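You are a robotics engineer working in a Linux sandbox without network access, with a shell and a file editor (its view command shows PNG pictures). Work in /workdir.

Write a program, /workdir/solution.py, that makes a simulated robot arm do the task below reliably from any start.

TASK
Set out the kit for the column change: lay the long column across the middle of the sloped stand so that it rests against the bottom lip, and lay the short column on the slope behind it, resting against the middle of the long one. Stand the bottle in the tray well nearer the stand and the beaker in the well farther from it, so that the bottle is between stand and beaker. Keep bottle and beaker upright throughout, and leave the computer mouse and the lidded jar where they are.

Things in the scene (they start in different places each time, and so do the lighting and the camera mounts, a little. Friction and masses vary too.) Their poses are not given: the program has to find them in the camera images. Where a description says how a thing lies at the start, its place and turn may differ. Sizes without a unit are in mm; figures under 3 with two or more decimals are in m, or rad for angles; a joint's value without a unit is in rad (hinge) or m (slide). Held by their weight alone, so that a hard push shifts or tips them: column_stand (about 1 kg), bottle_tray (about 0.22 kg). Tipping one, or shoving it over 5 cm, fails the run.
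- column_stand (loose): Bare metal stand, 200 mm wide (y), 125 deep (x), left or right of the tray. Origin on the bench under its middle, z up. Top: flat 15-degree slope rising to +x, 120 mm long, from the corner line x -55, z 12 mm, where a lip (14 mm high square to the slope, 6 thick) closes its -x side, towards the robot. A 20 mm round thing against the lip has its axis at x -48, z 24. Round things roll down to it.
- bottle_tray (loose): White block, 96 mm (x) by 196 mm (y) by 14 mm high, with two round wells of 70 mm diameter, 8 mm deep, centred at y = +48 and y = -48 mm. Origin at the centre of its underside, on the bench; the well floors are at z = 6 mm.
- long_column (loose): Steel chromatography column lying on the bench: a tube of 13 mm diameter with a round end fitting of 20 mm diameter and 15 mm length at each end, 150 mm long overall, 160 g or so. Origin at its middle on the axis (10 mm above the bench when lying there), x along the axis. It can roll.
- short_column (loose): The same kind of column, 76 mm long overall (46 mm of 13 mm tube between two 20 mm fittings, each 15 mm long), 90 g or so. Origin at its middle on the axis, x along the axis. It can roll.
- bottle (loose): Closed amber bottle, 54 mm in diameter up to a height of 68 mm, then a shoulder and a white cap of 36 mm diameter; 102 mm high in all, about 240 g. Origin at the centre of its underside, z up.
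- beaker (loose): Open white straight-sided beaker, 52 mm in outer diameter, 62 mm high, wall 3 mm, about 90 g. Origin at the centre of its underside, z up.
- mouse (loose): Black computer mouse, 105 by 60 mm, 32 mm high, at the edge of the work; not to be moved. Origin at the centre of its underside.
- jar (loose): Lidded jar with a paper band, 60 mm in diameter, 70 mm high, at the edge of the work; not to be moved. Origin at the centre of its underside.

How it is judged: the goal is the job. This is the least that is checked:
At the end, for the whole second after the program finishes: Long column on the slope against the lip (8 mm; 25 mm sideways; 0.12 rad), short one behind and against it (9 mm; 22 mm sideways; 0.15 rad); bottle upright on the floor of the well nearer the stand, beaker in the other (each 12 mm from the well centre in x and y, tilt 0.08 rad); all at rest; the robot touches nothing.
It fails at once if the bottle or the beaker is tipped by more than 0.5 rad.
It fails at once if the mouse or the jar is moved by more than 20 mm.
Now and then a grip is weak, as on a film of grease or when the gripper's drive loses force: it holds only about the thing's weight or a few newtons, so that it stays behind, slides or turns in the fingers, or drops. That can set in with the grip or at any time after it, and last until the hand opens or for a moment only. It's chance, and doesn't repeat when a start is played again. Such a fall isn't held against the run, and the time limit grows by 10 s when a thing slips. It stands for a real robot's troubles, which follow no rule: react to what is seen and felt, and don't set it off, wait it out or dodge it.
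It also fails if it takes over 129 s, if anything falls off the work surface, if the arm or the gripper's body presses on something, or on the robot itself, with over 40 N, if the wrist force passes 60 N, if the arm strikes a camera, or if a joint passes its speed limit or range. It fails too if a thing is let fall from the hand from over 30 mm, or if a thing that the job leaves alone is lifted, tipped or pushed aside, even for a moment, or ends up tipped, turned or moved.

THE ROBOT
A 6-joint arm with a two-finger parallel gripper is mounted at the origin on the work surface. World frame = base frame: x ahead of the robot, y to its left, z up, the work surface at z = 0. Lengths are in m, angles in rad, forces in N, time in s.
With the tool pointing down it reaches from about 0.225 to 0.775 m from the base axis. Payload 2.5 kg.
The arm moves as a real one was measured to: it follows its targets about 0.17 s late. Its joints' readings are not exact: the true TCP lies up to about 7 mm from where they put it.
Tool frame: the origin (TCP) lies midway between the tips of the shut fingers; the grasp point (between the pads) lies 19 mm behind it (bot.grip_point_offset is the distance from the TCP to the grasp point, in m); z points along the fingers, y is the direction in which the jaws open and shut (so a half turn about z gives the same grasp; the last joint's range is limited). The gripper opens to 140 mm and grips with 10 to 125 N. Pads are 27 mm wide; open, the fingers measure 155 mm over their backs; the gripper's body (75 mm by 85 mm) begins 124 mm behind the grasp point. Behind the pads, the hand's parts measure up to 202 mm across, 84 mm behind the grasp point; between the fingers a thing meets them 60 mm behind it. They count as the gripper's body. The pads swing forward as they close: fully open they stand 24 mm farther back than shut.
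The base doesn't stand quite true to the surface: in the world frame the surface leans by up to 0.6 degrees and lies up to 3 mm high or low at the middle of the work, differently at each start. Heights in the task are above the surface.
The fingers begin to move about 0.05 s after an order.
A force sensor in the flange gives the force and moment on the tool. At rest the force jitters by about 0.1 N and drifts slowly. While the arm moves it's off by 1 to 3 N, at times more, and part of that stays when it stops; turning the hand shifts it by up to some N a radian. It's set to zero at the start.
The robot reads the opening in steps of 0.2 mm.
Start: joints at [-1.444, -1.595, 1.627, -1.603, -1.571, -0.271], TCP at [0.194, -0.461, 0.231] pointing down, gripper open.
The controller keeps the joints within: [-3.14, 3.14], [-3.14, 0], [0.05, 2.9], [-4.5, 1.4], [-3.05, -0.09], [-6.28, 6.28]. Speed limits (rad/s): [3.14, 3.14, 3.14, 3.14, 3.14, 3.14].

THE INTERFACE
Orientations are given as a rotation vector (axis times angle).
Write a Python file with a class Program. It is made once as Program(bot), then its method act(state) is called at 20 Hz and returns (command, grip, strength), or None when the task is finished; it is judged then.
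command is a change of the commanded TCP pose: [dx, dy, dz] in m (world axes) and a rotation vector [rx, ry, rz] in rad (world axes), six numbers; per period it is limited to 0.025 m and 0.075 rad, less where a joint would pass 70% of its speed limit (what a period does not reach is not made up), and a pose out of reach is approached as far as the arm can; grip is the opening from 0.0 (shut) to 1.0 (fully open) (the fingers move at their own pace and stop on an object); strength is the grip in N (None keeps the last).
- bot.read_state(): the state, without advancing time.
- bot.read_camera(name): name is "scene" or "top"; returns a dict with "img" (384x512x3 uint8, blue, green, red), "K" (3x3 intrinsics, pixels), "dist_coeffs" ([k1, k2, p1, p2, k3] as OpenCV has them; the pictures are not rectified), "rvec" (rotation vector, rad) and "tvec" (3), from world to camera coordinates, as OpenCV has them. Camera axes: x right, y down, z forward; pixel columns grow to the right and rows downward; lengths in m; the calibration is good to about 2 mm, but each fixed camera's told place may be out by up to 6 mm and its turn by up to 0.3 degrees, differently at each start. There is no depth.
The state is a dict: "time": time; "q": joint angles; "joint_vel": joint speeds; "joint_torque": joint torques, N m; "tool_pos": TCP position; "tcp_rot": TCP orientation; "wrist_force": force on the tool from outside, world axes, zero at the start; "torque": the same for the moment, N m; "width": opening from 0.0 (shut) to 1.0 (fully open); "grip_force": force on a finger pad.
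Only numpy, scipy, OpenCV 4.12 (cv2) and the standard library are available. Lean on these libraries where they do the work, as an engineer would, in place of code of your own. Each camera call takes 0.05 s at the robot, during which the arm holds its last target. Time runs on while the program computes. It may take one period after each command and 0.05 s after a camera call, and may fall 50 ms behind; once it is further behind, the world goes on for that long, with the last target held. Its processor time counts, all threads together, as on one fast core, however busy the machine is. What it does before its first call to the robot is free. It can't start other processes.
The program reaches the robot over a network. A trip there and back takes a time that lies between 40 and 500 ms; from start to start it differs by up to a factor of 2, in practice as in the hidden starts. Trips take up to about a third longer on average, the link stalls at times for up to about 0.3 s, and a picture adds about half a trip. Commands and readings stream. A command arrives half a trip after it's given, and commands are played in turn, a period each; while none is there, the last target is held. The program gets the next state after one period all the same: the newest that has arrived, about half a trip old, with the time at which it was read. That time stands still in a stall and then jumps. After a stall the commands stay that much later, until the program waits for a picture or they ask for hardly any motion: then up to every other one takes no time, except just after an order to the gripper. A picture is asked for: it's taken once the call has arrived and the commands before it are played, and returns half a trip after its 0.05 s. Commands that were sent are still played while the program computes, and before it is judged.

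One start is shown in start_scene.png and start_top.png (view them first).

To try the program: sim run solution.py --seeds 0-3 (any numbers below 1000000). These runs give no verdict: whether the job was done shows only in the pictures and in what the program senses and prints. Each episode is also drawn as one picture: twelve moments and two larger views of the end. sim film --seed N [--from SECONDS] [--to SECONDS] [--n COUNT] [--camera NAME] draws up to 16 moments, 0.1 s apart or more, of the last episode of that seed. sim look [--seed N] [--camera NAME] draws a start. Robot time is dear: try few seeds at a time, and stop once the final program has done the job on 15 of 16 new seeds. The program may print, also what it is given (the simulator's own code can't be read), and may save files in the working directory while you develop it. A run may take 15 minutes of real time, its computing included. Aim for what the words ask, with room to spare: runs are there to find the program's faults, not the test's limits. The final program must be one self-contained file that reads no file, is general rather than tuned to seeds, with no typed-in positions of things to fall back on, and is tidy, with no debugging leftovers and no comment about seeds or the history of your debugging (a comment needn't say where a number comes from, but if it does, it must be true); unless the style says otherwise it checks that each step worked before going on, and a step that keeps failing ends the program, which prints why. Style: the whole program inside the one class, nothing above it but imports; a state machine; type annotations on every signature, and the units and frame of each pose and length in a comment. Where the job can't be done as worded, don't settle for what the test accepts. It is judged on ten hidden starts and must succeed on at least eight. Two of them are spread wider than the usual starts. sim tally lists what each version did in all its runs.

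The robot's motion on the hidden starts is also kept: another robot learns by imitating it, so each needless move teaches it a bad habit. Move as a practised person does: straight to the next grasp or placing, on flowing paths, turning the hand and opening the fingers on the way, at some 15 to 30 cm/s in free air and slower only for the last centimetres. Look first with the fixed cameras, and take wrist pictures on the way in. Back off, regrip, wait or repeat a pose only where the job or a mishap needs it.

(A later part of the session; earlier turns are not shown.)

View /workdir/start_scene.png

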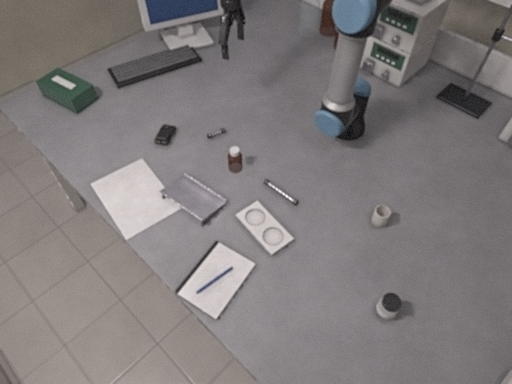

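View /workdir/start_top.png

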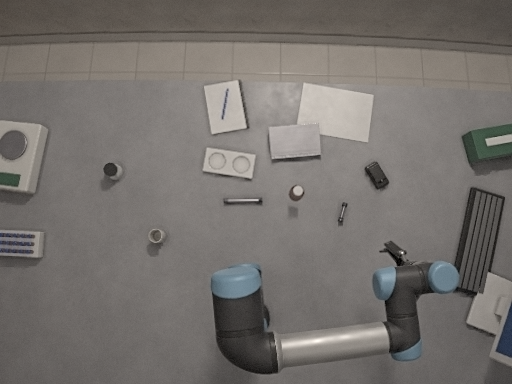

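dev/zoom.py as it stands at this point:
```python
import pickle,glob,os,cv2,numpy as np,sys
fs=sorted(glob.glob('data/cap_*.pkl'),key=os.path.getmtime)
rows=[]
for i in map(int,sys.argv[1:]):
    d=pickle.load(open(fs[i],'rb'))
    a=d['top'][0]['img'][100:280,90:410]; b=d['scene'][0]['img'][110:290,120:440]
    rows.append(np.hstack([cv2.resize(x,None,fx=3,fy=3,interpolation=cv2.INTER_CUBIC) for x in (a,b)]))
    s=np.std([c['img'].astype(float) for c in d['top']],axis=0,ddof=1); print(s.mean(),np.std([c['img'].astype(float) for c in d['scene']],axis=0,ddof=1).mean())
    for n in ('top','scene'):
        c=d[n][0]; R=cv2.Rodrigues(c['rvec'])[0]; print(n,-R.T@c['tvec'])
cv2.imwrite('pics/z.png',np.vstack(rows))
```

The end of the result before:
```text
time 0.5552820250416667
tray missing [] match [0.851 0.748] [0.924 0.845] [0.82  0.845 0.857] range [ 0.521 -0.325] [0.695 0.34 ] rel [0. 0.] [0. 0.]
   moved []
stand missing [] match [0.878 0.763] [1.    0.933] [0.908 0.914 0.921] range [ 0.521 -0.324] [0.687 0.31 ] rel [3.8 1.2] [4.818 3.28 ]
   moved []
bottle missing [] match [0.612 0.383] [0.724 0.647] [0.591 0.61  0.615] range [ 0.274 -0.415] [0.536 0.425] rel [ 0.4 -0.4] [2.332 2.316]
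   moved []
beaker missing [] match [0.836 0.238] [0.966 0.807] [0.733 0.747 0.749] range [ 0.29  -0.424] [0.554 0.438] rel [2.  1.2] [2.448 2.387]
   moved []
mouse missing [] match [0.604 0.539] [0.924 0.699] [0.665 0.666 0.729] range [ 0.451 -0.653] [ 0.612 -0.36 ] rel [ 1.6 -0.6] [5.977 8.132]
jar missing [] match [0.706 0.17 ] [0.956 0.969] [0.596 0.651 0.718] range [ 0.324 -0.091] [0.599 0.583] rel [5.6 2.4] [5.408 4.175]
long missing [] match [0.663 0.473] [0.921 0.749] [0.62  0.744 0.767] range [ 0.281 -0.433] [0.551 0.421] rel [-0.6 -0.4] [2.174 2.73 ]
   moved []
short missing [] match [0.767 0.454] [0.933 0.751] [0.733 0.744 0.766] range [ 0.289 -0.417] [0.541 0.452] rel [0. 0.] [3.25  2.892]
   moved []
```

```bash
cd /workdir; mkdir -p logs; cat > dev/wrap.txt <<'E'


import pickle as _pk, time as _tm, os as _os
_Base = Program
class _Bot:
    def __init__(s, bot): s.bot=bot; s.pics=[]; s.prog=None
    def read_state(s): return s.bot.read_state()
    def read_camera(s, n):
        c=s.bot.read_camera(n); p=s.prog
        s.pics.append(dict(name=n,shot=c,state=p.state.name,thing=p.thing,unchecked=p.unchecked,sensed=p.sensed,pos=p.position.copy(),rot=p.rotation.as_rotvec(),poses={k:v.copy() for k,v in p.poses.items()},shift=dict(p.camera_shift),bench=(p.bench_mean.copy(),p.bench_cov.copy()),placed=set(p.placed)))
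        return c
class Program(_Base):
    def __init__(self, bot):
        b=_Bot(bot); b.prog=self; self._log=[]; self._last=None
        super().__init__(b)
    def _dump(self):
        key='%.6f'%self.bot.pics[0]['shot']['tvec'][0]
        _pk.dump((self._log,self.bot.pics),open('/workdir/logs/%s.pkl'%key,'wb')); return key
    def act(self, s):
        r=super().act(s)
        self._log.append((s,self.position.copy(),self.opening,self.state.name,self.thing))
        if len(self._log)==1: print('KEY',self._dump())
        if r is None or len(self._log)%40==0: self._dump()
        return r
E
cat > dev/go.sh <<'E'
cat solution.py dev/wrap.txt $2 > dev/run.py; sim run dev/run.py --seeds $1
E
bash dev/go.sh 0-1
```

```text
seed 0: ran (32.2 s, 0.51 s of it while the program computed)
  peaks (forces smoothed over 0.04 s; joint_speed as a share of its limit): {'wrist_N': 33.7, 'joint_speed': 0.29}
  printed:
    KEY -0.031497
      4.5 s  bench at +8.7 mm, expected +0.0 sd 3.3
      7.4 s  long touched down +3.4 mm
     10.3 s  bench at +9.3 mm, expected +9.3 sd 1.4
     13.8 s  short touched down -1.2 mm
     21.9 s  beaker touched down +0.7 mm
     28.1 s  bottle touched down +6.3 mm
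seed 1: ran (36.07 s, 0.5 s of it while the program computed)
  peaks (forces smoothed over 0.04 s; joint_speed as a share of its limit): {'wrist_N': 25.19, 'joint_speed': 0.3}
  printed:
    KEY -0.008679
      5.4 s  bench at +4.1 mm, expected +0.0 sd 3.1
      8.6 s  long touched down -1.0 mm
     11.9 s  bench at +3.9 mm, expected +3.6 sd 1.8
     15.8 s  short touched down -1.3 mm
     23.8 s  beaker touched down -0.8 mm
     32.1 s  bottle touched down +6.0 mm
seed 0 drawn, picture: /workdir/pics/film_101_0.png
seed 1 drawn, picture: /workdir/pics/film_101_1.png
2 run
```

View /workdir/pics/film_101_0.png

```bash
cd /workdir; cat > dev/pics.py <<'E'
import pickle,sys,cv2,numpy as np,glob
rows=[]
for k in sys.argv[1:]:
    L,P=pickle.load(open(glob.glob('logs/*%s*.pkl'%k)[0],'rb')); row=[]
    last=P[-1]['poses']
    for p in P[2:]:
        c=p['shot']
        if p['state']=='SET_DOWN': T=['tray']
        elif p['state']=='REACH' and c is not None and p['name']=='scene': T=['stand' if p['unchecked'] in('long','short') else 'tray']
        elif p is P[-1] or p is P[-2]: T=['stand','tray']
        else: T=[]
        for t in T:
            uv=cv2.projectPoints(last[t][:3]+[0,0,.035],c['rvec'],c['tvec'],c['K'],c['dist_coeffs'])[0].ravel()
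            im=cv2.resize(cv2.getRectSubPix(c['img'],(76,76),tuple(np.round(uv)+.5)),(380,380),interpolation=cv2.INTER_CUBIC)
            cv2.putText(im,p['state']+' '+p['thing'],(3,14),0,.5,(0,0,255),1); row.append(im)
    while len(row)%5: row.append(row[0]*0)
    rows+=[np.hstack(row[i:i+5]) for i in range(0,len(row),5)]
cv2.imwrite('pics/z.png',np.vstack(rows))
E
python3 dev/pics.py 031497 008679
```

View /workdir/pics/z.png

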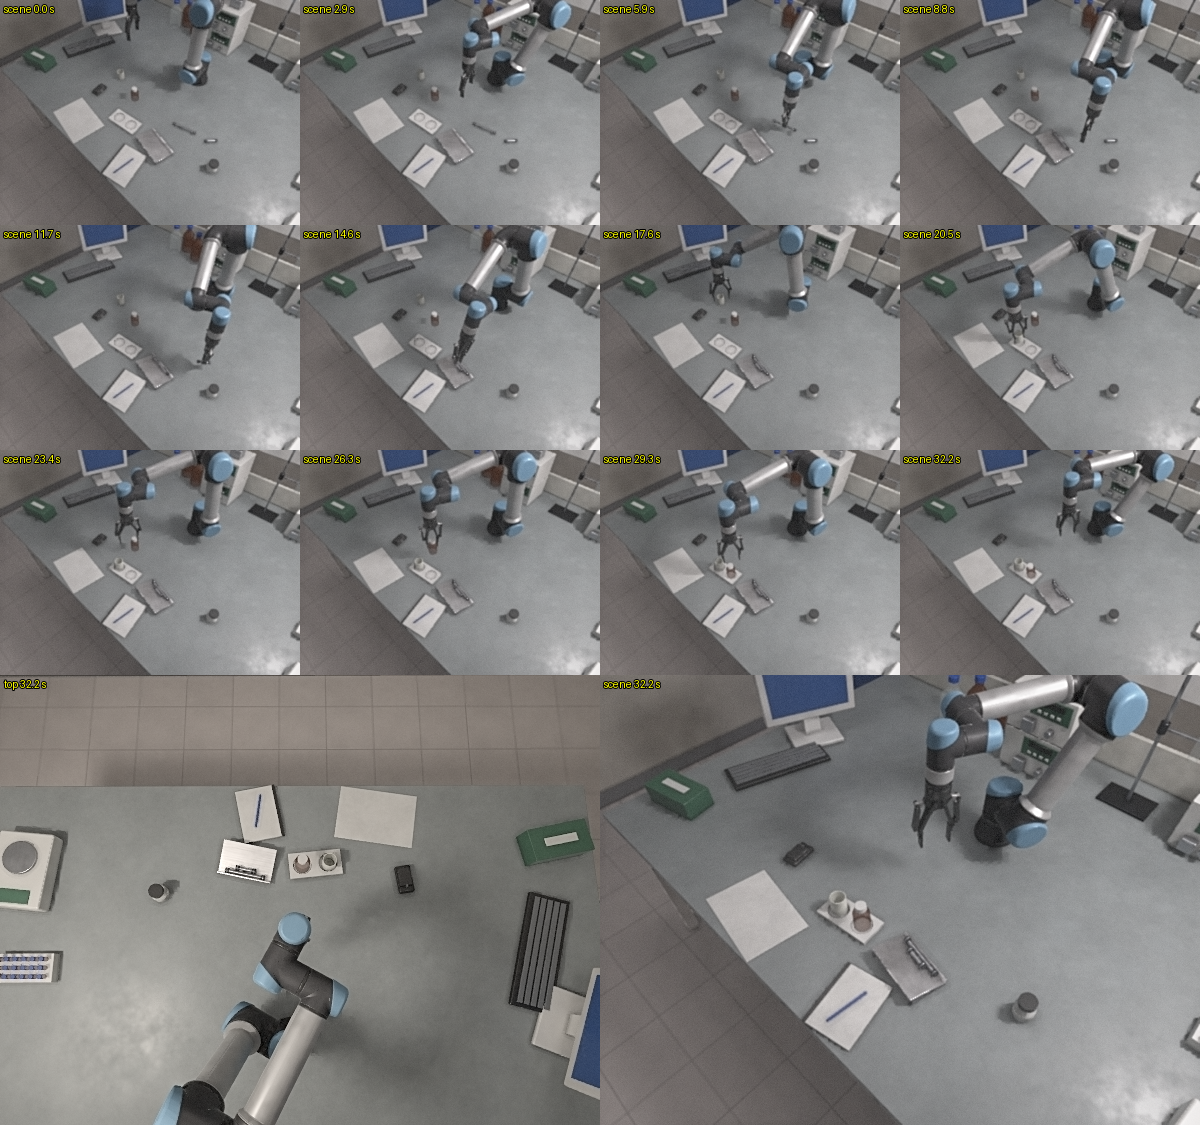

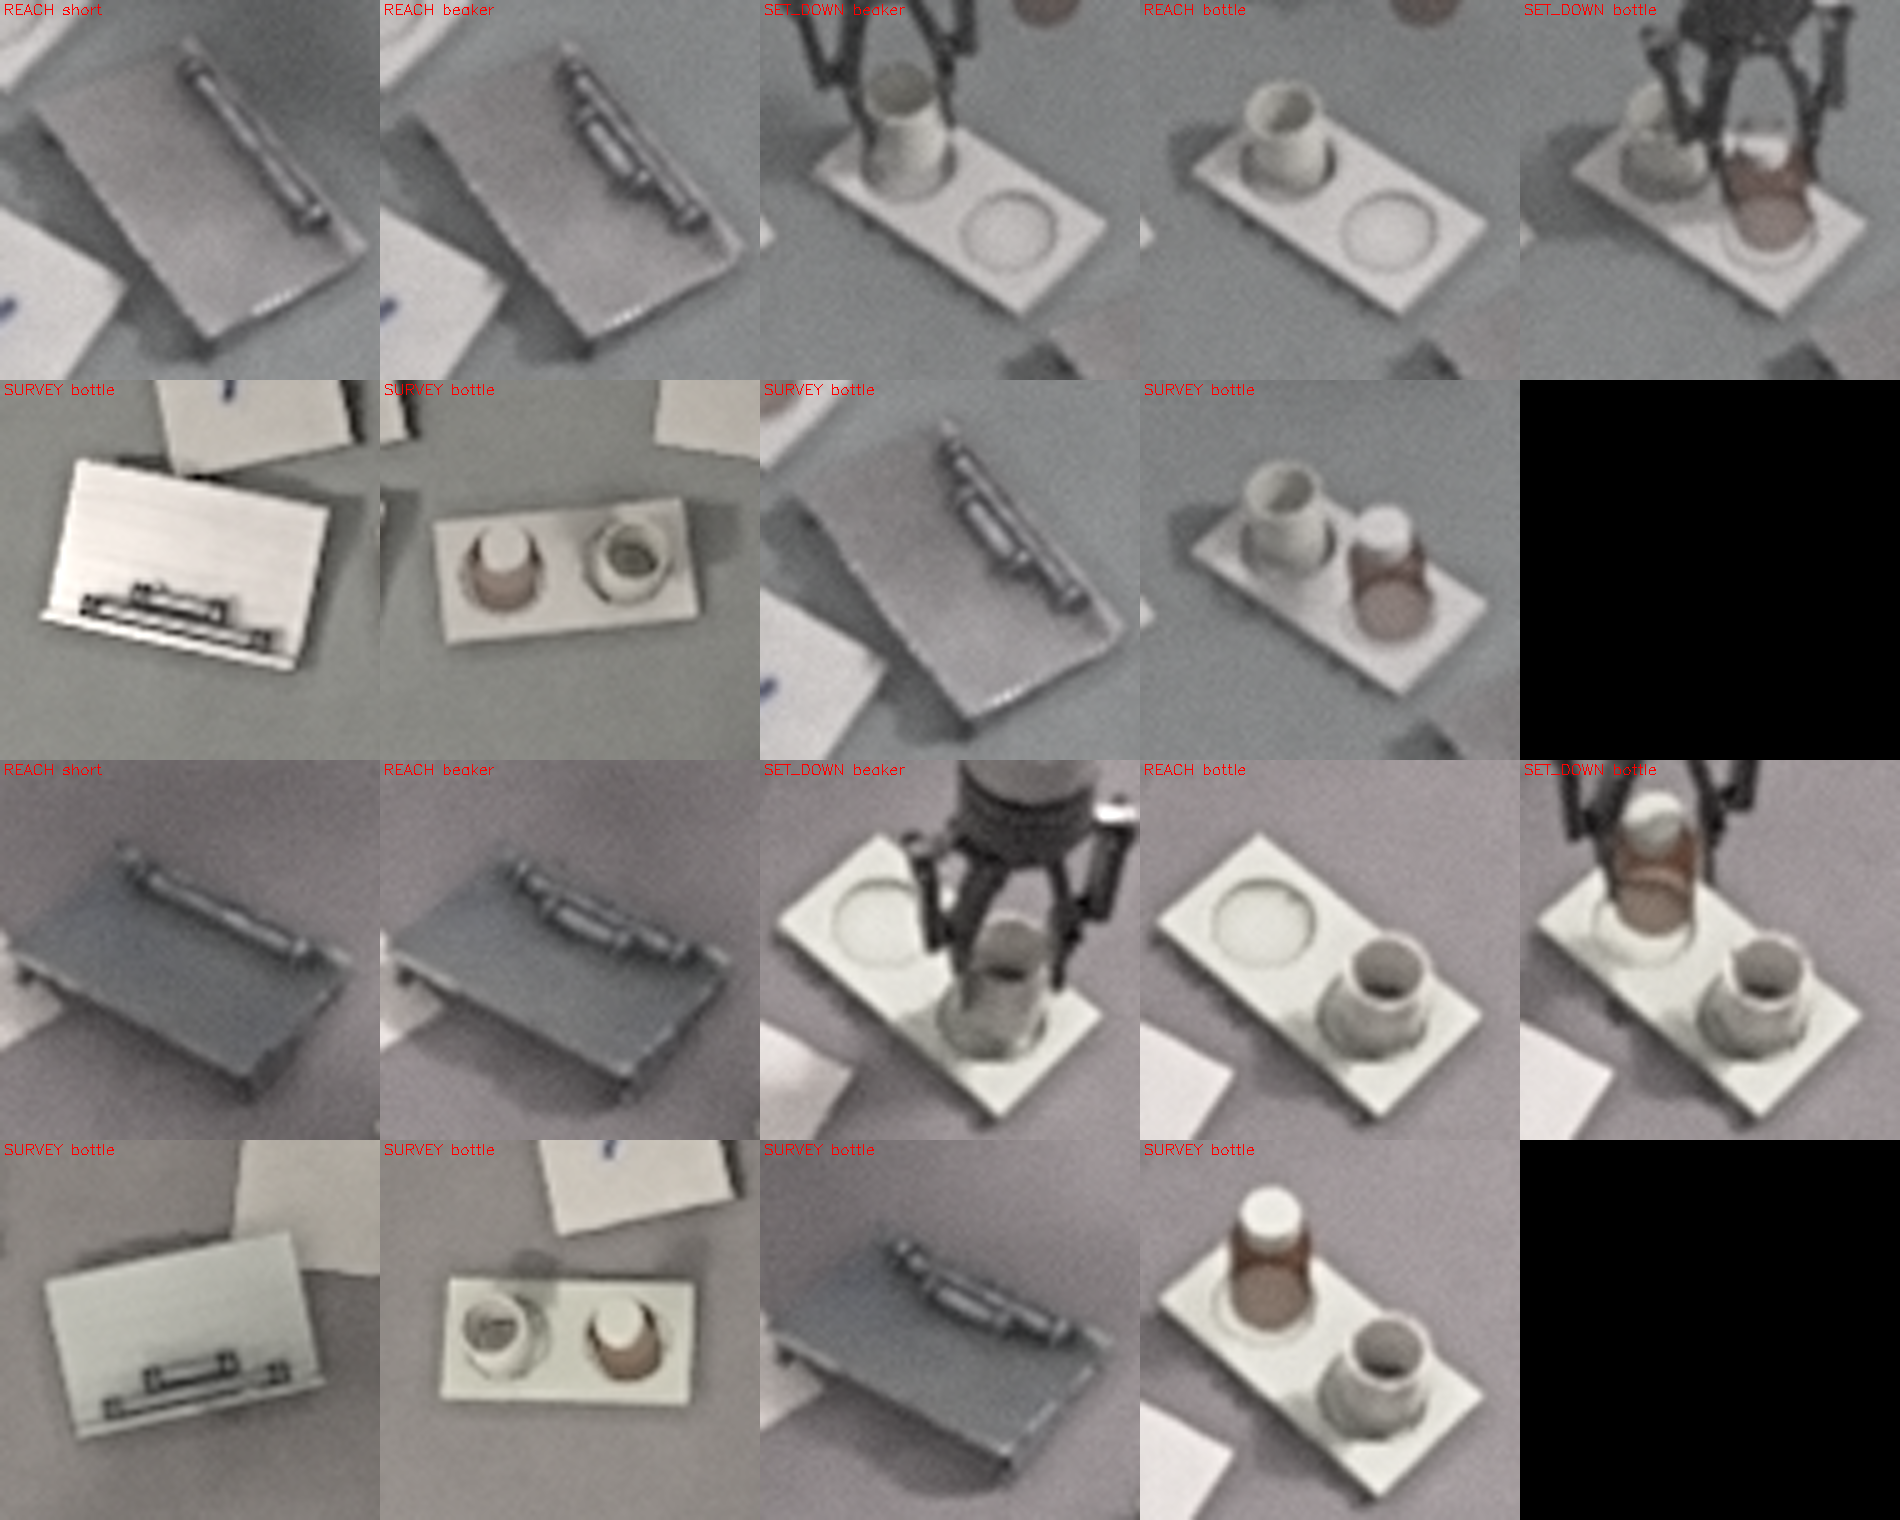

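```bash
cd /workdir; cat > dev/lg.py <<'E'
import pickle,sys,numpy as np,glob
np.set_printoptions(precision=1,suppress=True,linewidth=200,floatmode='fixed')
L,P=pickle.load(open(glob.glob('logs/*%s*.pkl'%sys.argv[1])[0],'rb'))
st=int(sys.argv[4]) if len(sys.argv)>4 else 1
for s,q,g,n,t in L[::st]:
    if float(sys.argv[2])<=s['time']<=float(sys.argv[3]):
        print('%.2f'%s['time'],n[:5],q*1000,(s['tool_pos']-q)*1000,'F',s['wrist_force'],'T',s['torque']*100,'%.0f %.1f %.1f'%(g*1000,s['width']*140,s['grip_force']))
E
python3 dev/lg.py 031497 3.6 8.2; echo; python3 dev/lg.py 031497 24.2 28.9
```

```text
3.62 REACH [417.7 208.9  40.9] [-12.4 -40.2  31.7] F [ 0.5 -0.1 -0.7] T [ 7.2 -6.9 -0.9] 125 125.0 0.0
3.66 REACH [417.7 208.9  31.7] [ -9.3 -30.9  36.9] F [ 0.6  0.1 -0.4] T [ 12.3 -10.2  -0.9] 125 125.0 0.0
3.72 REACH [417.7 208.9  23.4] [ -5.7 -19.6  39.4] F [ 0.8  0.7 -0.1] T [17.1 -9.5  0.1] 125 125.0 0.0
3.77 REACH [417.7 208.9  16.2] [ -3.4 -12.3  41.1] F [1.3 0.5 0.6] T [ 17.8 -11.0  -1.1] 125 125.0 0.0
3.81 REACH [417.7 208.9  10.0] [-2.0 -7.9 42.2] F [ 1.2  0.5 -0.0] T [17.1 -9.5 -0.8] 125 125.0 0.0
3.87 REACH [417.7 208.9   4.7] [-0.9 -4.0 39.3] F [ 1.3  0.6 -0.0] T [12.1 -7.9 -1.0] 125 125.0 0.0
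3.92 REACH [417.7 208.9   0.1] [-0.4 -2.2 36.1] F [ 1.0  0.5 -0.7] T [ 8.5 -6.5  0.4] 125 125.0 0.0
3.96 REACH [417.7 208.9  -3.8] [-0.2 -1.3 33.6] F [ 0.8  0.3 -0.2] T [ 5.5 -6.5 -0.6] 125 125.0 0.0
4.01 REACH [417.7 208.9  -6.4] [-0.0 -0.7 29.0] F [ 1.0  0.6 -0.4] T [ 4.4 -6.0 -0.9] 125 125.0 0.0
4.07 REACH [417.7 208.9  -8.0] [-0.0 -0.4 22.9] F [ 0.8 -0.2  0.5] T [ 2.9 -4.6  0.1] 125 125.0 0.0
4.12 REACH [417.7 208.9  -8.3] [ 0.0 -0.2 17.3] F [ 1.2 -0.8 -0.3] T [ 2.0 -6.0  0.8] 125 125.0 0.0
4.16 REACH [417.7 208.9  -8.3] [-0.0 -0.1 13.1] F [ 0.8 -1.1 -0.6] T [ 3.4 -5.1  0.6] 125 125.0 0.0
4.21 REACH [417.7 208.9  -8.3] [-0.1 -0.1  8.8] F [ 1.1 -0.3 -0.4] T [ 2.6 -5.8  0.5] 125 125.0 0.0
4.26 REACH [417.7 208.9  -8.3] [-0.1 -0.1  5.4] F [ 1.3 -0.7 -0.5] T [ 1.2 -5.0  0.1] 125 125.0 0.0
4.32 REACH [417.7 208.9  -8.3] [-0.0 -0.0  2.9] F [ 0.8  0.1 -0.6] T [ 1.8 -5.2  0.1] 125 125.0 0.0
4.36 GRASP [417.7 208.9  -8.3] [-0.1 -0.0  1.8] F [ 0.7 -0.1 -0.8] T [ 0.8 -5.1 -0.0] 30 125.0 0.0
4.42 GRASP [417.7 208.9  -8.3] [-0.1 -0.0  0.9] F [ 0.6  0.1 -0.3] T [ 2.8 -4.1  0.4] 30 125.0 0.0
4.46 GRASP [417.7 208.9  -8.3] [-0.1 -0.0  0.5] F [ 0.8 -0.2 -0.1] T [ 1.6 -5.0  0.5] 30 125.0 0.0
4.52 GRASP [417.7 208.9  -7.2] [-0.0 -0.0 -0.8] F [-3.6 -1.4  5.9] T [ 23.5 -97.5  -2.0] 30 121.1 6.9
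4.56 GRASP [417.7 208.9  -4.3] [ 2.5  0.6 -2.4] F [15.0  4.8 16.5] T [ 188.5 -551.5    8.0] 30 114.4 8.6
4.61 GRASP [417.7 208.9  -0.3] [ 3.6  0.8 -5.7] F [13.6  4.7 16.1] T [ 174.9 -511.7    3.6] 30 111.3 7.7
4.67 GRASP [417.7 208.9   3.7] [ 3.7  0.8 -9.5] F [13.4  3.8 17.7] T [ 173.4 -520.1    3.6] 30 110.8 9.2
4.71 GRASP [417.7 208.9   7.7] [  3.7   0.8 -13.2] F [13.2  4.1 17.0] T [ 150.9 -457.8    1.1] 30 109.6 7.3
4.77 GRASP [417.7 208.9  11.1] [  3.6   0.7 -15.2] F [14.1  3.5 18.2] T [ 127.6 -430.7   -2.3] 30 104.5 7.0
4.82 GRASP [417.7 208.9  12.5] [  3.6   0.7 -14.4] F [12.8  2.8 16.4] T [ 131.1 -499.4   -1.4] 30 96.4 9.1
4.86 GRASP [417.7 208.9  12.7] [  3.3   0.6 -12.4] F [17.4  3.8 12.0] T [  98.2 -375.6   -2.9] 30 86.7 2.7
4.92 GRASP [417.7 208.9  12.7] [ 2.6  0.4 -9.0] F [10.6  2.3  9.1] T [  84.0 -351.6   -3.1] 30 68.7 5.0
4.97 GRASP [417.7 208.9  12.7] [ 1.4  0.2 -6.4] F [ 0.6 -0.6  0.8] T [ -0.4 -15.9  -1.7] 30 49.4 0.5
5.02 GRASP [417.7 208.9  12.7] [ 0.4  0.1 -4.3] F [ 0.6 -0.4 -0.3] T [ 1.5 -0.5  0.2] 30 32.0 0.0
5.07 GRASP [417.7 208.9  12.7] [ 0.2  0.0 -2.6] F [ 0.9 -0.5 -0.3] T [ 2.5 -5.4 -0.1] 0 30.1 0.0
5.11 GRASP [417.7 208.9  12.7] [ 0.2  0.0 -1.6] F [ 0.4 -0.4 -0.0] T [ 1.5 -4.1 -1.1] 0 29.9 0.0
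5.15 GRASP [417.7 208.9  12.7] [ 0.1  0.0 -1.0] F [ 0.3 -0.3 -0.5] T [ 1.3 -4.8 -0.4] 0 29.9 0.0
5.22 GRASP [417.7 208.9  12.7] [ 0.1  0.0 -0.4] F [ 0.7 -0.5  0.0] T [ 1.6 -4.1  0.8] 0 26.0 0.0
5.27 GRASP [417.7 208.9  12.7] [ 0.1  0.0 -0.2] F [ 1.3 -0.7  0.5] T [-1.1 -8.7  0.5] 0 13.9 0.0
5.32 GRASP [417.7 208.9  12.7] [ 0.0  0.0 -0.1] F [ 0.8 -0.3 -1.2] T [ 3.6 -9.8  0.1] 0 11.6 16.8
5.37 CARRY [417.7 208.9  13.8] [ 0.0 -0.0 -1.2] F [ 1.2 -0.1 -1.2] T [ 2.0 -8.4 -0.4] 0 11.6 16.8
5.42 CARRY [417.7 208.9  16.7] [-0.0 -0.0 -4.1] F [ 0.8 -0.0 -1.6] T [ 2.1 -7.1  0.6] 0 11.6 16.8
5.46 CARRY [417.7 208.9  21.7] [-0.1 -0.0 -9.1] F [ 0.6 -0.5 -1.3] T [ 1.8 -5.5  0.3] 0 11.6 16.8
5.52 CARRY [417.7 208.9  28.7] [ -0.1  -0.0 -16.0] F [ 0.5 -0.4 -1.9] T [ 2.7 -5.4  0.2] 0 11.6 16.7
5.56 CARRY [417.7 208.9  37.7] [ -0.2  -0.0 -24.7] F [ 1.0 -0.2 -2.0] T [ 2.6 -6.0 -0.6] 0 11.6 16.6
5.62 CARRY [418.5 208.7  46.4] [ -1.0   0.1 -32.1] F [ 0.4  0.0 -2.3] T [ 1.2 -5.4  0.6] 0 11.6 16.3
5.67 CARRY [421.2 208.1  52.8] [ -3.8   0.8 -35.9] F [ 1.3 -0.2 -2.3] T [ 1.5 -6.0 -0.1] 0 11.6 16.0
5.71 CARRY [426.7 206.8  57.5] [ -9.3   2.0 -37.3] F [ 1.2 -0.7 -2.6] T [ 1.7 -6.1 -0.9] 0 11.6 16.0
5.76 CARRY [435.1 204.8  61.1] [-17.7   4.0 -35.2] F [ 0.7 -0.4 -2.8] T [ 3.5 -2.6 -0.2] 0 11.6 16.0
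5.82 CARRY [446.0 202.3  63.6] [-27.9   6.4 -29.7] F [ 0.7 -0.2 -1.7] T [ 4.4  1.6 -0.2] 0 11.6 16.0
5.86 CARRY [458.8 199.3  65.5] [-39.7   9.3 -25.6] F [ 0.3 -0.1 -1.4] T [6.0 4.5 0.4] 0 11.6 16.0
5.91 CARRY [472.4 196.1  66.7] [-50.7  11.9 -20.3] F [ 0.0 -0.1 -1.1] T [ 6.9 12.5 -0.2] 0 11.6 16.0
5.97 CARRY [486.0 193.0  67.4] [-58.9  13.9 -14.6] F [ 0.3 -0.0 -0.1] T [ 7.5 15.4  1.2] 0 11.6 16.0
6.02 CARRY [499.6 189.8  67.9] [-65.5  15.5 -10.8] F [-0.4  0.4 -0.7] T [ 7.6 18.1  1.0] 0 11.6 16.0
6.07 CARRY [513.3 186.6  68.1] [-70.0  16.6  -7.7] F [ 0.2  0.6 -0.5] T [ 6.8 16.4  1.0] 0 11.6 16.1
6.11 CARRY [526.9 183.4  68.2] [-74.7  17.7  -5.6] F [ 0.5 -0.1 -0.6] T [ 4.4 15.9 -0.0] 0 11.6 16.1
6.17 CARRY [540.5 180.2  68.0] [-74.4  17.7  -3.3] F [ 0.3 -0.7 -0.4] T [ 3.2 13.4 -0.4] 0 11.6 16.1
6.20 CARRY [553.8 177.1  67.7] [-79.3  18.8  -2.0] F [ 1.0 -0.4 -0.7] T [ 2.6 15.8  1.0] 0 11.6 16.1
6.26 CARRY [565.6 174.4  67.1] [-75.9  18.0  -0.4] F [ 0.5 -1.2 -0.9] T [ 2.3 18.6 -0.4] 0 11.6 16.1
6.31 CARRY [576.0 172.0  66.4] [-73.0  17.3   0.9] F [ 0.7 -1.4 -1.3] T [ 3.5 20.1 -0.7] 0 11.6 16.1
6.36 CARRY [585.1 169.9  65.4] [-68.6  16.3   2.3] F [ 1.8 -1.2 -1.2] T [ 2.5 24.1 -0.2] 0 11.6 16.1
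6.41 CARRY [593.1 168.0  64.0] [-63.3  15.0   3.7] F [ 2.1 -1.0 -1.2] T [ 2.0 24.3 -1.0] 0 11.6 16.1
6.46 CARRY [600.1 166.4  61.8] [-57.3  13.5   5.7] F [ 2.4 -1.4 -1.5] T [ 3.5 24.4 -0.3] 0 11.6 16.1
6.51 CARRY [604.7 165.3  58.3] [-49.8  11.7   8.7] F [ 1.4 -1.7 -1.3] T [ 4.6 26.8 -0.3] 0 11.6 16.1
6.57 CARRY [606.9 164.8  53.3] [-39.2   9.2  13.0] F [ 2.3 -2.2 -1.2] T [ 5.2 30.2 -0.9] 0 11.6 16.1
6.62 CARRY [608.2 164.5  48.3] [-30.7   7.2  17.1] F [ 2.9 -0.9 -0.6] T [ 7.0 31.9 -0.3] 0 11.6 16.1
6.66 CARRY [609.3 164.3  44.1] [-24.5   5.7  20.2] F [ 4.2 -1.2 -0.4] T [ 7.8 30.5  0.2] 0 11.6 16.1
6.72 CARRY [610.3 164.1  40.4] [-16.9   3.9  21.5] F [ 3.7 -2.1  0.2] T [ 7.1 28.5 -1.1] 0 11.6 16.1
6.77 CARRY [611.0 163.9  37.8] [-12.1   2.8  21.0] F [ 3.5 -2.1 -0.6] T [ 7.1 32.5 -0.3] 0 11.6 16.1
6.82 CARRY [611.2 163.9  37.0] [-8.5  1.9 17.9] F [ 3.7 -1.8 -0.8] T [ 8.8 37.1 -0.3] 0 11.6 16.1
6.85 SET_D [611.2 163.9  37.0] [-6.7  1.5 15.1] F [ 4.1 -1.7 -0.2] T [10.2 40.1  1.3] 0 11.6 16.1
6.92 SET_D [611.2 163.9  37.0] [-3.9  0.8  9.7] F [ 2.7 -1.7 -0.6] T [10.1 43.8 -0.6] 0 11.6 16.0
6.97 SET_D [611.2 163.9  37.0] [-2.5  0.5  6.2] F [ 2.9 -1.9 -1.2] T [ 8.9 45.5 -1.1] 0 11.6 16.0
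7.02 SET_D [611.2 163.9  36.9] [-1.6  0.3  3.6] F [ 3.1 -1.7 -1.2] T [10.3 47.4 -1.6] 0 11.6 16.0
7.07 SET_D [611.2 163.9  36.3] [-1.1  0.1  2.5] F [ 3.0 -1.7 -0.9] T [ 9.9 47.5 -0.3] 0 11.6 16.0
7.12 SET_D [611.2 163.9  35.7] [-0.7  0.1  2.1] F [ 3.1 -1.5 -0.7] T [11.5 46.4 -0.7] 0 11.6 16.0
7.17 SET_D [611.2 163.9  35.1] [-0.5  0.0  2.2] F [ 3.1 -1.3 -0.3] T [11.3 47.2  0.0] 0 11.6 16.0
7.21 SET_D [611.2 163.9  34.5] [-0.3  0.0  2.6] F [ 2.9 -1.5 -0.5] T [ 9.8 47.2 -0.4] 0 11.6 16.1
7.25 SET_D [611.2 163.9  33.9] [-0.2  0.0  2.9] F [ 3.0 -1.5 -0.8] T [10.3 46.5 -0.0] 0 11.6 16.1
7.31 SET_D [611.2 163.9  33.3] [-0.2  0.0  3.1] F [ 3.4 -1.6 -0.7] T [ 9.6 46.7 -0.2] 0 11.6 16.1
7.37 SET_D [611.2 163.9  32.7] [-0.2  0.0  3.1] F [ 3.1 -1.4 -0.7] T [10.7 47.1 -1.1] 0 11.6 16.1
7.41 RELEA [611.2 163.9  35.4] [-0.1  0.0  0.0] F [ 0.2 -1.8  5.7] T [-4.8 87.5 -6.2] 22 11.6 16.6
7.46 RELEA [611.2 163.9  35.4] [ 0.1  0.0 -0.1] F [-2.9 -1.8 12.2] T [-20.2 137.4 -13.5] 22 11.6 17.1
7.52 RELEA [611.2 163.9  35.4] [ 0.5  0.0 -0.2] F [-3.0 -1.9 16.1] T [-31.7 119.6 -15.8] 22 11.6 17.4
7.57 RELEA [611.2 163.9  35.4] [ 0.6  0.1 -0.4] F [ 3.6 -1.5  0.7] T [ 7.3 31.3  0.3] 22 15.6 0.0
7.62 REACH [610.9 164.0  36.6] [ 0.3 -0.1 -2.2] F [ 3.2 -1.5  0.4] T [ 8.7 39.4 -0.3] 22 21.4 0.0
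7.67 REACH [610.2 164.1  39.3] [ 0.9 -0.2 -4.7] F [ 3.4 -1.4  0.4] T [ 7.1 30.9 -0.3] 22 21.5 0.0
7.71 REACH [608.9 164.4  44.1] [ 2.2 -0.5 -9.2] F [ 3.3 -1.5  0.9] T [ 6.5 29.8  0.4] 22 21.5 0.0
7.77 REACH [607.1 164.8  50.9] [  4.0  -0.9 -15.7] F [ 3.2 -1.4  0.2] T [10.6 44.0  1.1] 22 21.5 0.1
7.82 REACH [605.1 165.2  58.7] [  5.8  -1.3 -23.0] F [ 3.3 -1.2 -0.1] T [ 9.9 42.2 -0.1] 22 21.5 0.1
7.86 REACH [603.4 165.7  64.7] [  7.2  -1.7 -28.1] F [ 3.5 -1.7 -0.1] T [ 9.6 41.9 -1.2] 22 21.5 0.1
7.90 REACH [600.8 167.4  68.5] [  9.3  -3.4 -30.1] F [ 3.2 -1.2 -0.5] T [ 9.9 42.1 -0.2] 22 21.5 0.1
7.97 REACH [596.2 171.4  71.0] [ 12.6  -7.0 -27.6] F [ 3.2 -1.8 -0.3] T [ 6.1 35.8 -1.1] 95 21.5 0.0
8.02 REACH [590.0 177.0  72.7] [ 17.5 -12.4 -23.9] F [ 3.2 -2.1  0.2] T [ 6.9 34.1 -0.3] 95 21.5 0.0
8.05 REACH [582.4 184.2  73.9] [ 24.2 -19.3 -21.1] F [ 3.4 -1.3  0.0] T [ 5.8 32.8 -0.8] 95 21.5 0.0
8.12 REACH [573.3 192.8  74.7] [ 30.9 -26.7 -14.6] F [ 3.2 -2.0  1.2] T [ 0.7 28.8 -0.9] 95 25.7 0.0
8.16 REACH [563.2 202.4  75.3] [ 38.6 -34.8 -11.5] F [ 3.4 -2.5  1.0] T [-1.9 26.1 -2.8] 95 35.7 0.0

24.50 GRASP [ 448.6 -189.8   47.2] [-0.1  0.0  0.6] F [ 3.8 -3.2 -0.1] T [ -9.9 -14.9   0.4] 0 100.0 0.0
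24.62 GRASP [ 448.6 -189.8   47.2] [-0.0  0.0  0.1] F [ 3.9 -2.5  0.1] T [-10.0 -14.5   0.5] 0 100.0 0.0
24.67 GRASP [ 448.6 -189.8   47.2] [-0.0  0.0  0.1] F [ 3.8 -2.7 -0.0] T [ -9.3 -15.3   0.0] 0 100.0 0.0
24.73 GRASP [ 448.6 -189.8   47.2] [-0.0  0.0  0.0] F [ 3.5 -2.7 -0.0] T [-10.0 -16.0   0.6] 0 97.6 0.0
24.77 GRASP [ 448.6 -189.8   47.2] [-0.0  0.0  0.0] F [ 3.9 -2.9 -0.1] T [ -9.2 -15.9   1.2] 0 88.1 0.0
24.82 GRASP [ 448.6 -189.8   47.2] [-0.0  0.0  0.0] F [ 3.6 -2.8 -0.0] T [ -9.2 -15.2   1.6] 0 75.6 0.0
24.88 GRASP [ 448.6 -189.8   47.2] [ 0.2 -0.1  0.1] F [ 4.9 -3.9  2.4] T [-27.1 -33.1   1.2] 0 61.0 0.0
24.93 GRASP [ 448.6 -189.8   47.2] [ 0.1 -0.1  0.2] F [ 4.7 -3.3  4.2] T [-16.9 -27.7   0.5] 0 53.2 14.9
24.97 CARRY [ 448.6 -189.8   49.0] [ 0.2 -0.1 -1.6] F [ 3.7 -2.6  4.1] T [-0.3  2.2  1.3] 0 53.2 14.9
25.02 CARRY [ 448.6 -189.8   51.3] [ 0.2 -0.1 -3.9] F [ 3.9 -2.7  3.8] T [1.9 3.2 0.7] 0 53.2 14.9
25.07 CARRY [ 448.6 -189.8   56.2] [ 0.2 -0.1 -8.8] F [ 3.8 -2.9  3.9] T [0.8 3.2 0.7] 0 53.2 14.9
25.12 CARRY [ 448.6 -189.8   63.2] [  0.1  -0.1 -15.7] F [ 4.2 -3.2  1.7] T [-12.2 -16.3   0.6] 0 53.2 14.8
25.18 CARRY [ 448.6 -189.8   72.2] [ -0.1   0.1 -24.5] F [ 3.8 -3.1 -3.0] T [ -7.9 -14.5   0.2] 0 53.2 15.2
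25.23 CARRY [ 448.6 -189.8   83.2] [ -0.2   0.2 -34.5] F [ 4.3 -3.2 -3.5] T [ -9.4 -14.9  -0.5] 0 53.2 15.2
25.27 CARRY [ 448.6 -189.8   95.8] [ -0.3   0.2 -44.9] F [ 4.1 -3.1 -3.4] T [ -9.6 -15.2   1.2] 0 53.2 15.2
25.32 CARRY [ 448.6 -189.8  107.4] [ -0.3   0.2 -53.4] F [ 4.0 -3.1 -3.8] T [ -8.6 -16.3   0.8] 0 53.2 15.2
25.38 CARRY [ 448.7 -189.7  116.9] [ -0.4   0.1 -56.6] F [ 3.4 -3.1 -2.4] T [-5.3 -0.6  2.8] 0 53.0 15.0
25.41 CARRY [ 450.1 -188.6  124.2] [ -1.8  -1.0 -59.1] F [ 3.5 -1.6 -5.2] T [ 1.9 -4.4  0.9] 0 52.2 20.2
25.47 CARRY [ 453.3 -185.9  129.5] [ -4.9  -3.8 -54.1] F [ 4.4 -2.8 -3.7] T [ -9.9 -16.2   0.7] 0 52.2 20.2
25.52 CARRY [ 459.1 -181.3  133.6] [-10.5  -8.6 -47.9] F [ 4.5 -3.5 -3.7] T [-10.8 -15.8   1.0] 0 52.2 20.2
25.57 CARRY [ 466.9 -175.0  136.7] [-18.0 -14.9 -40.4] F [ 4.6 -3.6 -3.2] T [-12.8 -14.6   0.2] 0 52.2 20.2
25.62 CARRY [ 476.4 -167.2  138.8] [-27.1 -22.5 -32.7] F [ 3.9 -3.9 -2.0] T [-19.0  -7.0   1.2] 0 52.2 20.2
25.68 CARRY [ 487.1 -158.5  140.4] [-36.4 -30.1 -24.6] F [ 2.7 -3.7 -1.6] T [-23.4  -1.0   0.5] 0 52.2 20.2
25.73 CARRY [ 498.0 -149.7  141.5] [-44.5 -36.7 -18.8] F [ 2.1 -4.0 -1.5] T [-25.7   4.6   0.7] 0 52.2 20.2
25.77 CARRY [ 508.8 -140.9  142.1] [-51.0 -41.9 -14.2] F [ 2.6 -3.6 -1.6] T [-27.1   5.0   0.6] 0 52.2 20.2
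25.78 CARRY [ 519.7 -132.1  142.6] [-60.9 -50.0 -13.8] F [ 2.9 -3.5 -2.0] T [-26.5   4.8   0.7] 0 52.2 20.2
25.78 CARRY [ 530.6 -123.3  142.8] [-71.8 -58.8 -14.0] F [ 2.9 -3.5 -2.0] T [-26.5   4.8   0.7] 0 52.2 20.2
25.78 CARRY [ 541.5 -114.5  142.8] [-82.7 -67.6 -14.1] F [ 2.9 -3.5 -2.0] T [-26.5   4.8   0.7] 0 52.2 20.2
25.98 CARRY [ 552.3 -105.7  142.6] [-64.6 -53.0  -3.2] F [ 4.8 -1.6 -1.7] T [ 14.1 -46.4   0.5] 0 52.2 20.2
26.02 CARRY [563.2 -96.8 142.2] [-71.1 -57.9  -2.1] F [ 4.8 -2.1 -2.4] T [  8.2 -35.9   0.7] 0 52.2 20.2
26.07 CARRY [574.1 -88.0 141.6] [-79.6 -64.6  -1.0] F [ 3.0 -4.1 -2.0] T [-19.3  -2.8   0.8] 0 52.2 20.2
26.12 CARRY [584.9 -79.2 140.6] [-85.7 -69.5   0.4] F [ 2.8 -4.7 -2.4] T [-30.3  11.8   1.0] 0 52.2 20.2
26.17 CARRY [595.7 -70.5 139.2] [-91.1 -74.0   2.4] F [ 2.6 -4.1 -3.0] T [-26.1   6.1   0.9] 0 52.2 20.2
26.23 CARRY [605.5 -62.5 137.1] [-91.2 -74.4   5.0] F [ 2.8 -3.8 -2.2] T [-19.7  -4.9   1.1] 0 52.2 20.2
26.27 CARRY [613.7 -55.9 134.3] [-89.9 -73.5   8.2] F [ 2.8 -3.6 -2.4] T [-15.4  -8.9   1.4] 0 52.2 20.2
26.31 CARRY [619.8 -50.9 130.4] [-89.3 -73.1  12.2] F [ 3.8 -3.6 -2.8] T [-15.5 -11.6  -0.5] 0 52.2 20.2
26.38 CARRY [623.5 -47.9 125.3] [-79.1 -65.0  17.3] F [ 4.3 -4.4 -2.0] T [-12.1 -14.3   0.4] 0 52.2 20.2
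26.43 CARRY [625.2 -46.6 118.5] [-70.2 -57.8  23.9] F [ 4.4 -3.9 -2.6] T [-12.2 -15.6   0.8] 0 52.2 20.2
26.47 CARRY [625.5 -46.3 109.8] [-61.5 -50.7  32.1] F [ 4.5 -3.3 -2.1] T [ -9.8 -17.1  -0.0] 0 52.2 20.2
26.52 CARRY [625.5 -46.3 102.1] [-48.9 -40.6  39.0] F [ 4.1 -2.1 -2.8] T [ -6.9 -19.0   0.4] 0 52.2 20.2
26.57 CARRY [625.5 -46.3  95.4] [-40.1 -33.5  44.7] F [ 4.5 -3.4 -2.4] T [ -4.9 -22.4  -0.1] 0 52.2 20.2
26.62 CARRY [625.5 -46.3  89.7] [-28.6 -24.0  48.4] F [ 4.3 -2.4 -1.7] T [  0.8 -29.9   1.5] 0 52.2 20.2
26.68 CARRY [625.5 -46.3  84.7] [-20.0 -16.9  50.8] F [ 4.8 -1.6 -1.9] T [  5.1 -33.2   0.3] 0 52.2 20.2
26.73 CARRY [625.5 -46.3  80.5] [-13.1 -11.1  51.6] F [ 4.9 -2.6 -1.6] T [  6.9 -37.0   0.6] 0 52.2 20.2
26.77 CARRY [625.5 -46.3  76.9] [-7.9 -6.8 50.5] F [ 4.7 -2.3 -1.8] T [  7.2 -38.0   0.4] 0 52.2 20.2
26.82 CARRY [625.5 -46.3  75.0] [-4.9 -4.3 47.5] F [ 4.3 -2.6 -1.6] T [  3.3 -34.4   2.1] 0 52.2 20.2
26.87 CARRY [625.5 -46.3  74.2] [-2.8 -2.4 41.6] F [ 3.6 -2.3 -2.3] T [ -0.2 -27.4   1.0] 0 52.2 20.2
26.92 SET_D [625.5 -46.3  74.2] [-1.6 -1.3 34.6] F [ 4.5 -2.4 -2.8] T [ -3.3 -23.9   0.1] 0 52.2 20.2
26.92 SET_D [625.5 -46.3  74.2] [-1.6 -1.3 34.6] F [ 4.5 -2.4 -2.8] T [ -3.3 -23.9   0.1] 0 52.2 20.2
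26.92 SET_D [625.5 -46.3  74.2] [-1.6 -1.3 34.6] F [ 4.5 -2.4 -2.8] T [ -3.3 -23.9   0.1] 0 52.2 20.2
26.92 SET_D [625.5 -46.3  74.2] [-1.6 -1.3 34.6] F [ 4.5 -2.4 -2.8] T [ -3.3 -23.9   0.1] 0 52.2 20.2
26.92 SET_D [625.5 -46.3  74.2] [-1.6 -1.3 34.6] F [ 4.5 -2.4 -2.8] T [ -3.3 -23.9   0.1] 0 52.2 20.2
27.18 SET_D [625.5 -46.3  74.2] [-0.3  0.0  6.6] F [ 4.0 -3.0 -2.9] T [ -8.4 -19.0   0.7] 0 52.2 20.2
27.23 SET_D [625.5 -46.3  74.2] [-0.3  0.1  3.8] F [ 3.9 -2.8 -3.0] T [ -7.8 -18.0   1.8] 0 52.2 20.2
27.27 SET_D [625.5 -46.3  74.2] [-0.3  0.0  2.0] F [ 4.5 -3.1 -3.0] T [ -9.0 -17.5   0.6] 0 52.2 20.2
27.32 SET_D [625.5 -46.3  73.2] [-0.3  0.1  2.0] F [ 4.6 -2.7 -2.6] T [ -8.2 -17.2   0.8] 0 52.2 20.2
27.54 SET_D [625.5 -46.3  71.2] [-0.2  0.0  2.8] F [ 4.4 -3.0 -2.3] T [ -9.0 -18.5   0.9] 0 52.2 20.2
27.60 SET_D [625.5 -46.3  69.2] [-0.2  0.1  4.8] F [ 4.2 -3.1 -2.2] T [ -8.0 -17.4   1.5] 0 52.2 20.2
27.64 SET_D [625.5 -46.3  67.2] [-0.2  0.0  6.7] F [ 4.0 -3.0 -2.2] T [ -8.8 -17.8   0.4] 0 52.2 20.2
27.69 SET_D [625.5 -46.3  65.2] [-0.1  0.0  8.4] F [ 4.3 -3.0 -2.2] T [ -8.5 -17.6   0.7] 0 52.2 20.2
27.74 SET_D [625.5 -46.3  63.2] [-0.1  0.0  9.5] F [ 4.0 -3.2 -2.1] T [-10.1 -17.9   0.1] 0 52.2 20.2
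27.79 SET_D [625.5 -46.3  61.2] [-0.1  0.0 10.2] F [ 4.1 -2.8 -2.1] T [ -8.7 -17.1  -0.3] 0 52.2 20.2
27.85 SET_D [625.5 -46.3  59.2] [-0.1  0.0 10.2] F [ 3.5 -2.9 -2.1] T [ -8.4 -16.7  -0.3] 0 52.2 20.2
27.89 SET_D [625.5 -46.3  58.2] [-0.1  0.0  9.8] F [ 4.2 -3.1 -2.2] T [ -7.6 -16.9   0.7] 0 52.2 20.2
27.95 SET_D [625.5 -46.3  58.2] [-0.1  0.1  7.6] F [ 4.1 -3.5 -2.0] T [ -9.7 -16.7   0.2] 0 52.2 20.2
28.00 SET_D [625.5 -46.3  58.2] [-0.1  0.1  5.6] F [ 4.1 -3.0 -2.2] T [ -8.6 -17.6   1.3] 0 52.2 20.2
28.05 SET_D [625.5 -46.3  58.2] [-0.2  0.0  3.7] F [ 4.1 -3.0 -2.1] T [ -9.3 -17.8   1.1] 0 52.2 20.2
28.10 RELEA [625.5 -46.3  60.4] [-0.2  0.0  0.0] F [ 0.4 -2.4 15.6] T [13.3 95.8  0.8] 82 52.2 21.6
28.15 RELEA [625.5 -46.3  60.4] [ 0.5 -0.2 -0.1] F [ 0.7 -2.1 16.8] T [16.9 96.1  0.5] 82 52.2 21.8
28.20 RELEA [625.5 -46.3  60.4] [ 0.8 -0.2 -0.1] F [-0.1 -2.0 19.4] T [ 19.9 109.8   0.1] 82 52.2 22.0
28.25 WITHD [625.5 -46.3  62.3] [ 0.6 -0.1 -2.4] F [ 4.0 -3.1 -1.3] T [ -9.1 -16.6   0.7] 82 58.1 0.0
28.29 WITHD [625.5 -46.3  64.5] [ 0.0 -0.0 -5.1] F [ 3.9 -2.7 -0.1] T [ -8.3 -13.7   0.6] 82 68.2 0.0
28.35 WITHD [625.5 -46.3  69.5] [ 0.0 -0.0 -9.8] F [ 4.1 -3.2  0.1] T [ -9.0 -17.2   1.1] 82 81.1 0.0
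28.40 WITHD [625.5 -46.3  76.5] [ -0.0   0.0 -16.3] F [ 4.1 -3.0 -0.1] T [ -8.9 -15.6   2.4] 82 82.1 0.0
28.42 WITHD [625.5 -46.3  85.4] [ -0.0   0.0 -25.1] F [ 3.7 -2.8  0.1] T [ -7.9 -16.6   0.8] 82 82.1 0.0
28.42 WITHD [625.5 -46.3  96.4] [ -0.0   0.0 -36.1] F [ 3.7 -2.8  0.1] T [ -7.9 -16.6   0.8] 82 82.1 0.0
28.42 WITHD [625.5 -46.3 109.3] [ -0.0   0.0 -48.9] F [ 3.7 -2.8  0.1] T [ -7.9 -16.6   0.8] 82 82.1 0.0
28.42 WITHD [625.5 -46.3 121.3] [ -0.0   0.0 -60.9] F [ 3.7 -2.8  0.1] T [ -7.9 -16.6   0.8] 82 82.1 0.0
28.42 WITHD [625.4 -46.3 131.2] [ -0.0   0.0 -70.9] F [ 3.7 -2.8  0.1] T [ -7.9 -16.6   0.8] 82 82.1 0.0
28.69 WITHD [624.4 -46.3 139.1] [  1.2  -0.1 -70.5] F [ 4.1 -2.8 -0.2] T [ -8.2 -16.4   2.2] 82 82.1 0.0
28.75 WITHD [621.0 -46.0 144.8] [  4.5  -0.3 -75.7] F [ 4.0 -2.9 -0.6] T [ -7.8 -17.5   0.6] 82 82.1 0.0
28.80 WITHD [614.5 -45.5 149.4] [ 10.8  -0.8 -79.3] F [ 4.3 -3.0 -1.6] T [ -7.5 -16.8   0.9] 82 82.1 0.0
28.83 WITHD [605.3 -44.8 152.9] [ 20.0  -1.4 -81.2] F [ 4.0 -3.3 -2.3] T [ -8.2 -13.4   0.7] 82 82.1 0.0
28.90 WITHD [593.6 -44.0 155.6] [ 31.6  -2.3 -77.1] F [ 4.0 -3.5 -1.6] T [ -9.3 -16.5   1.2] 82 82.1 0.0
```

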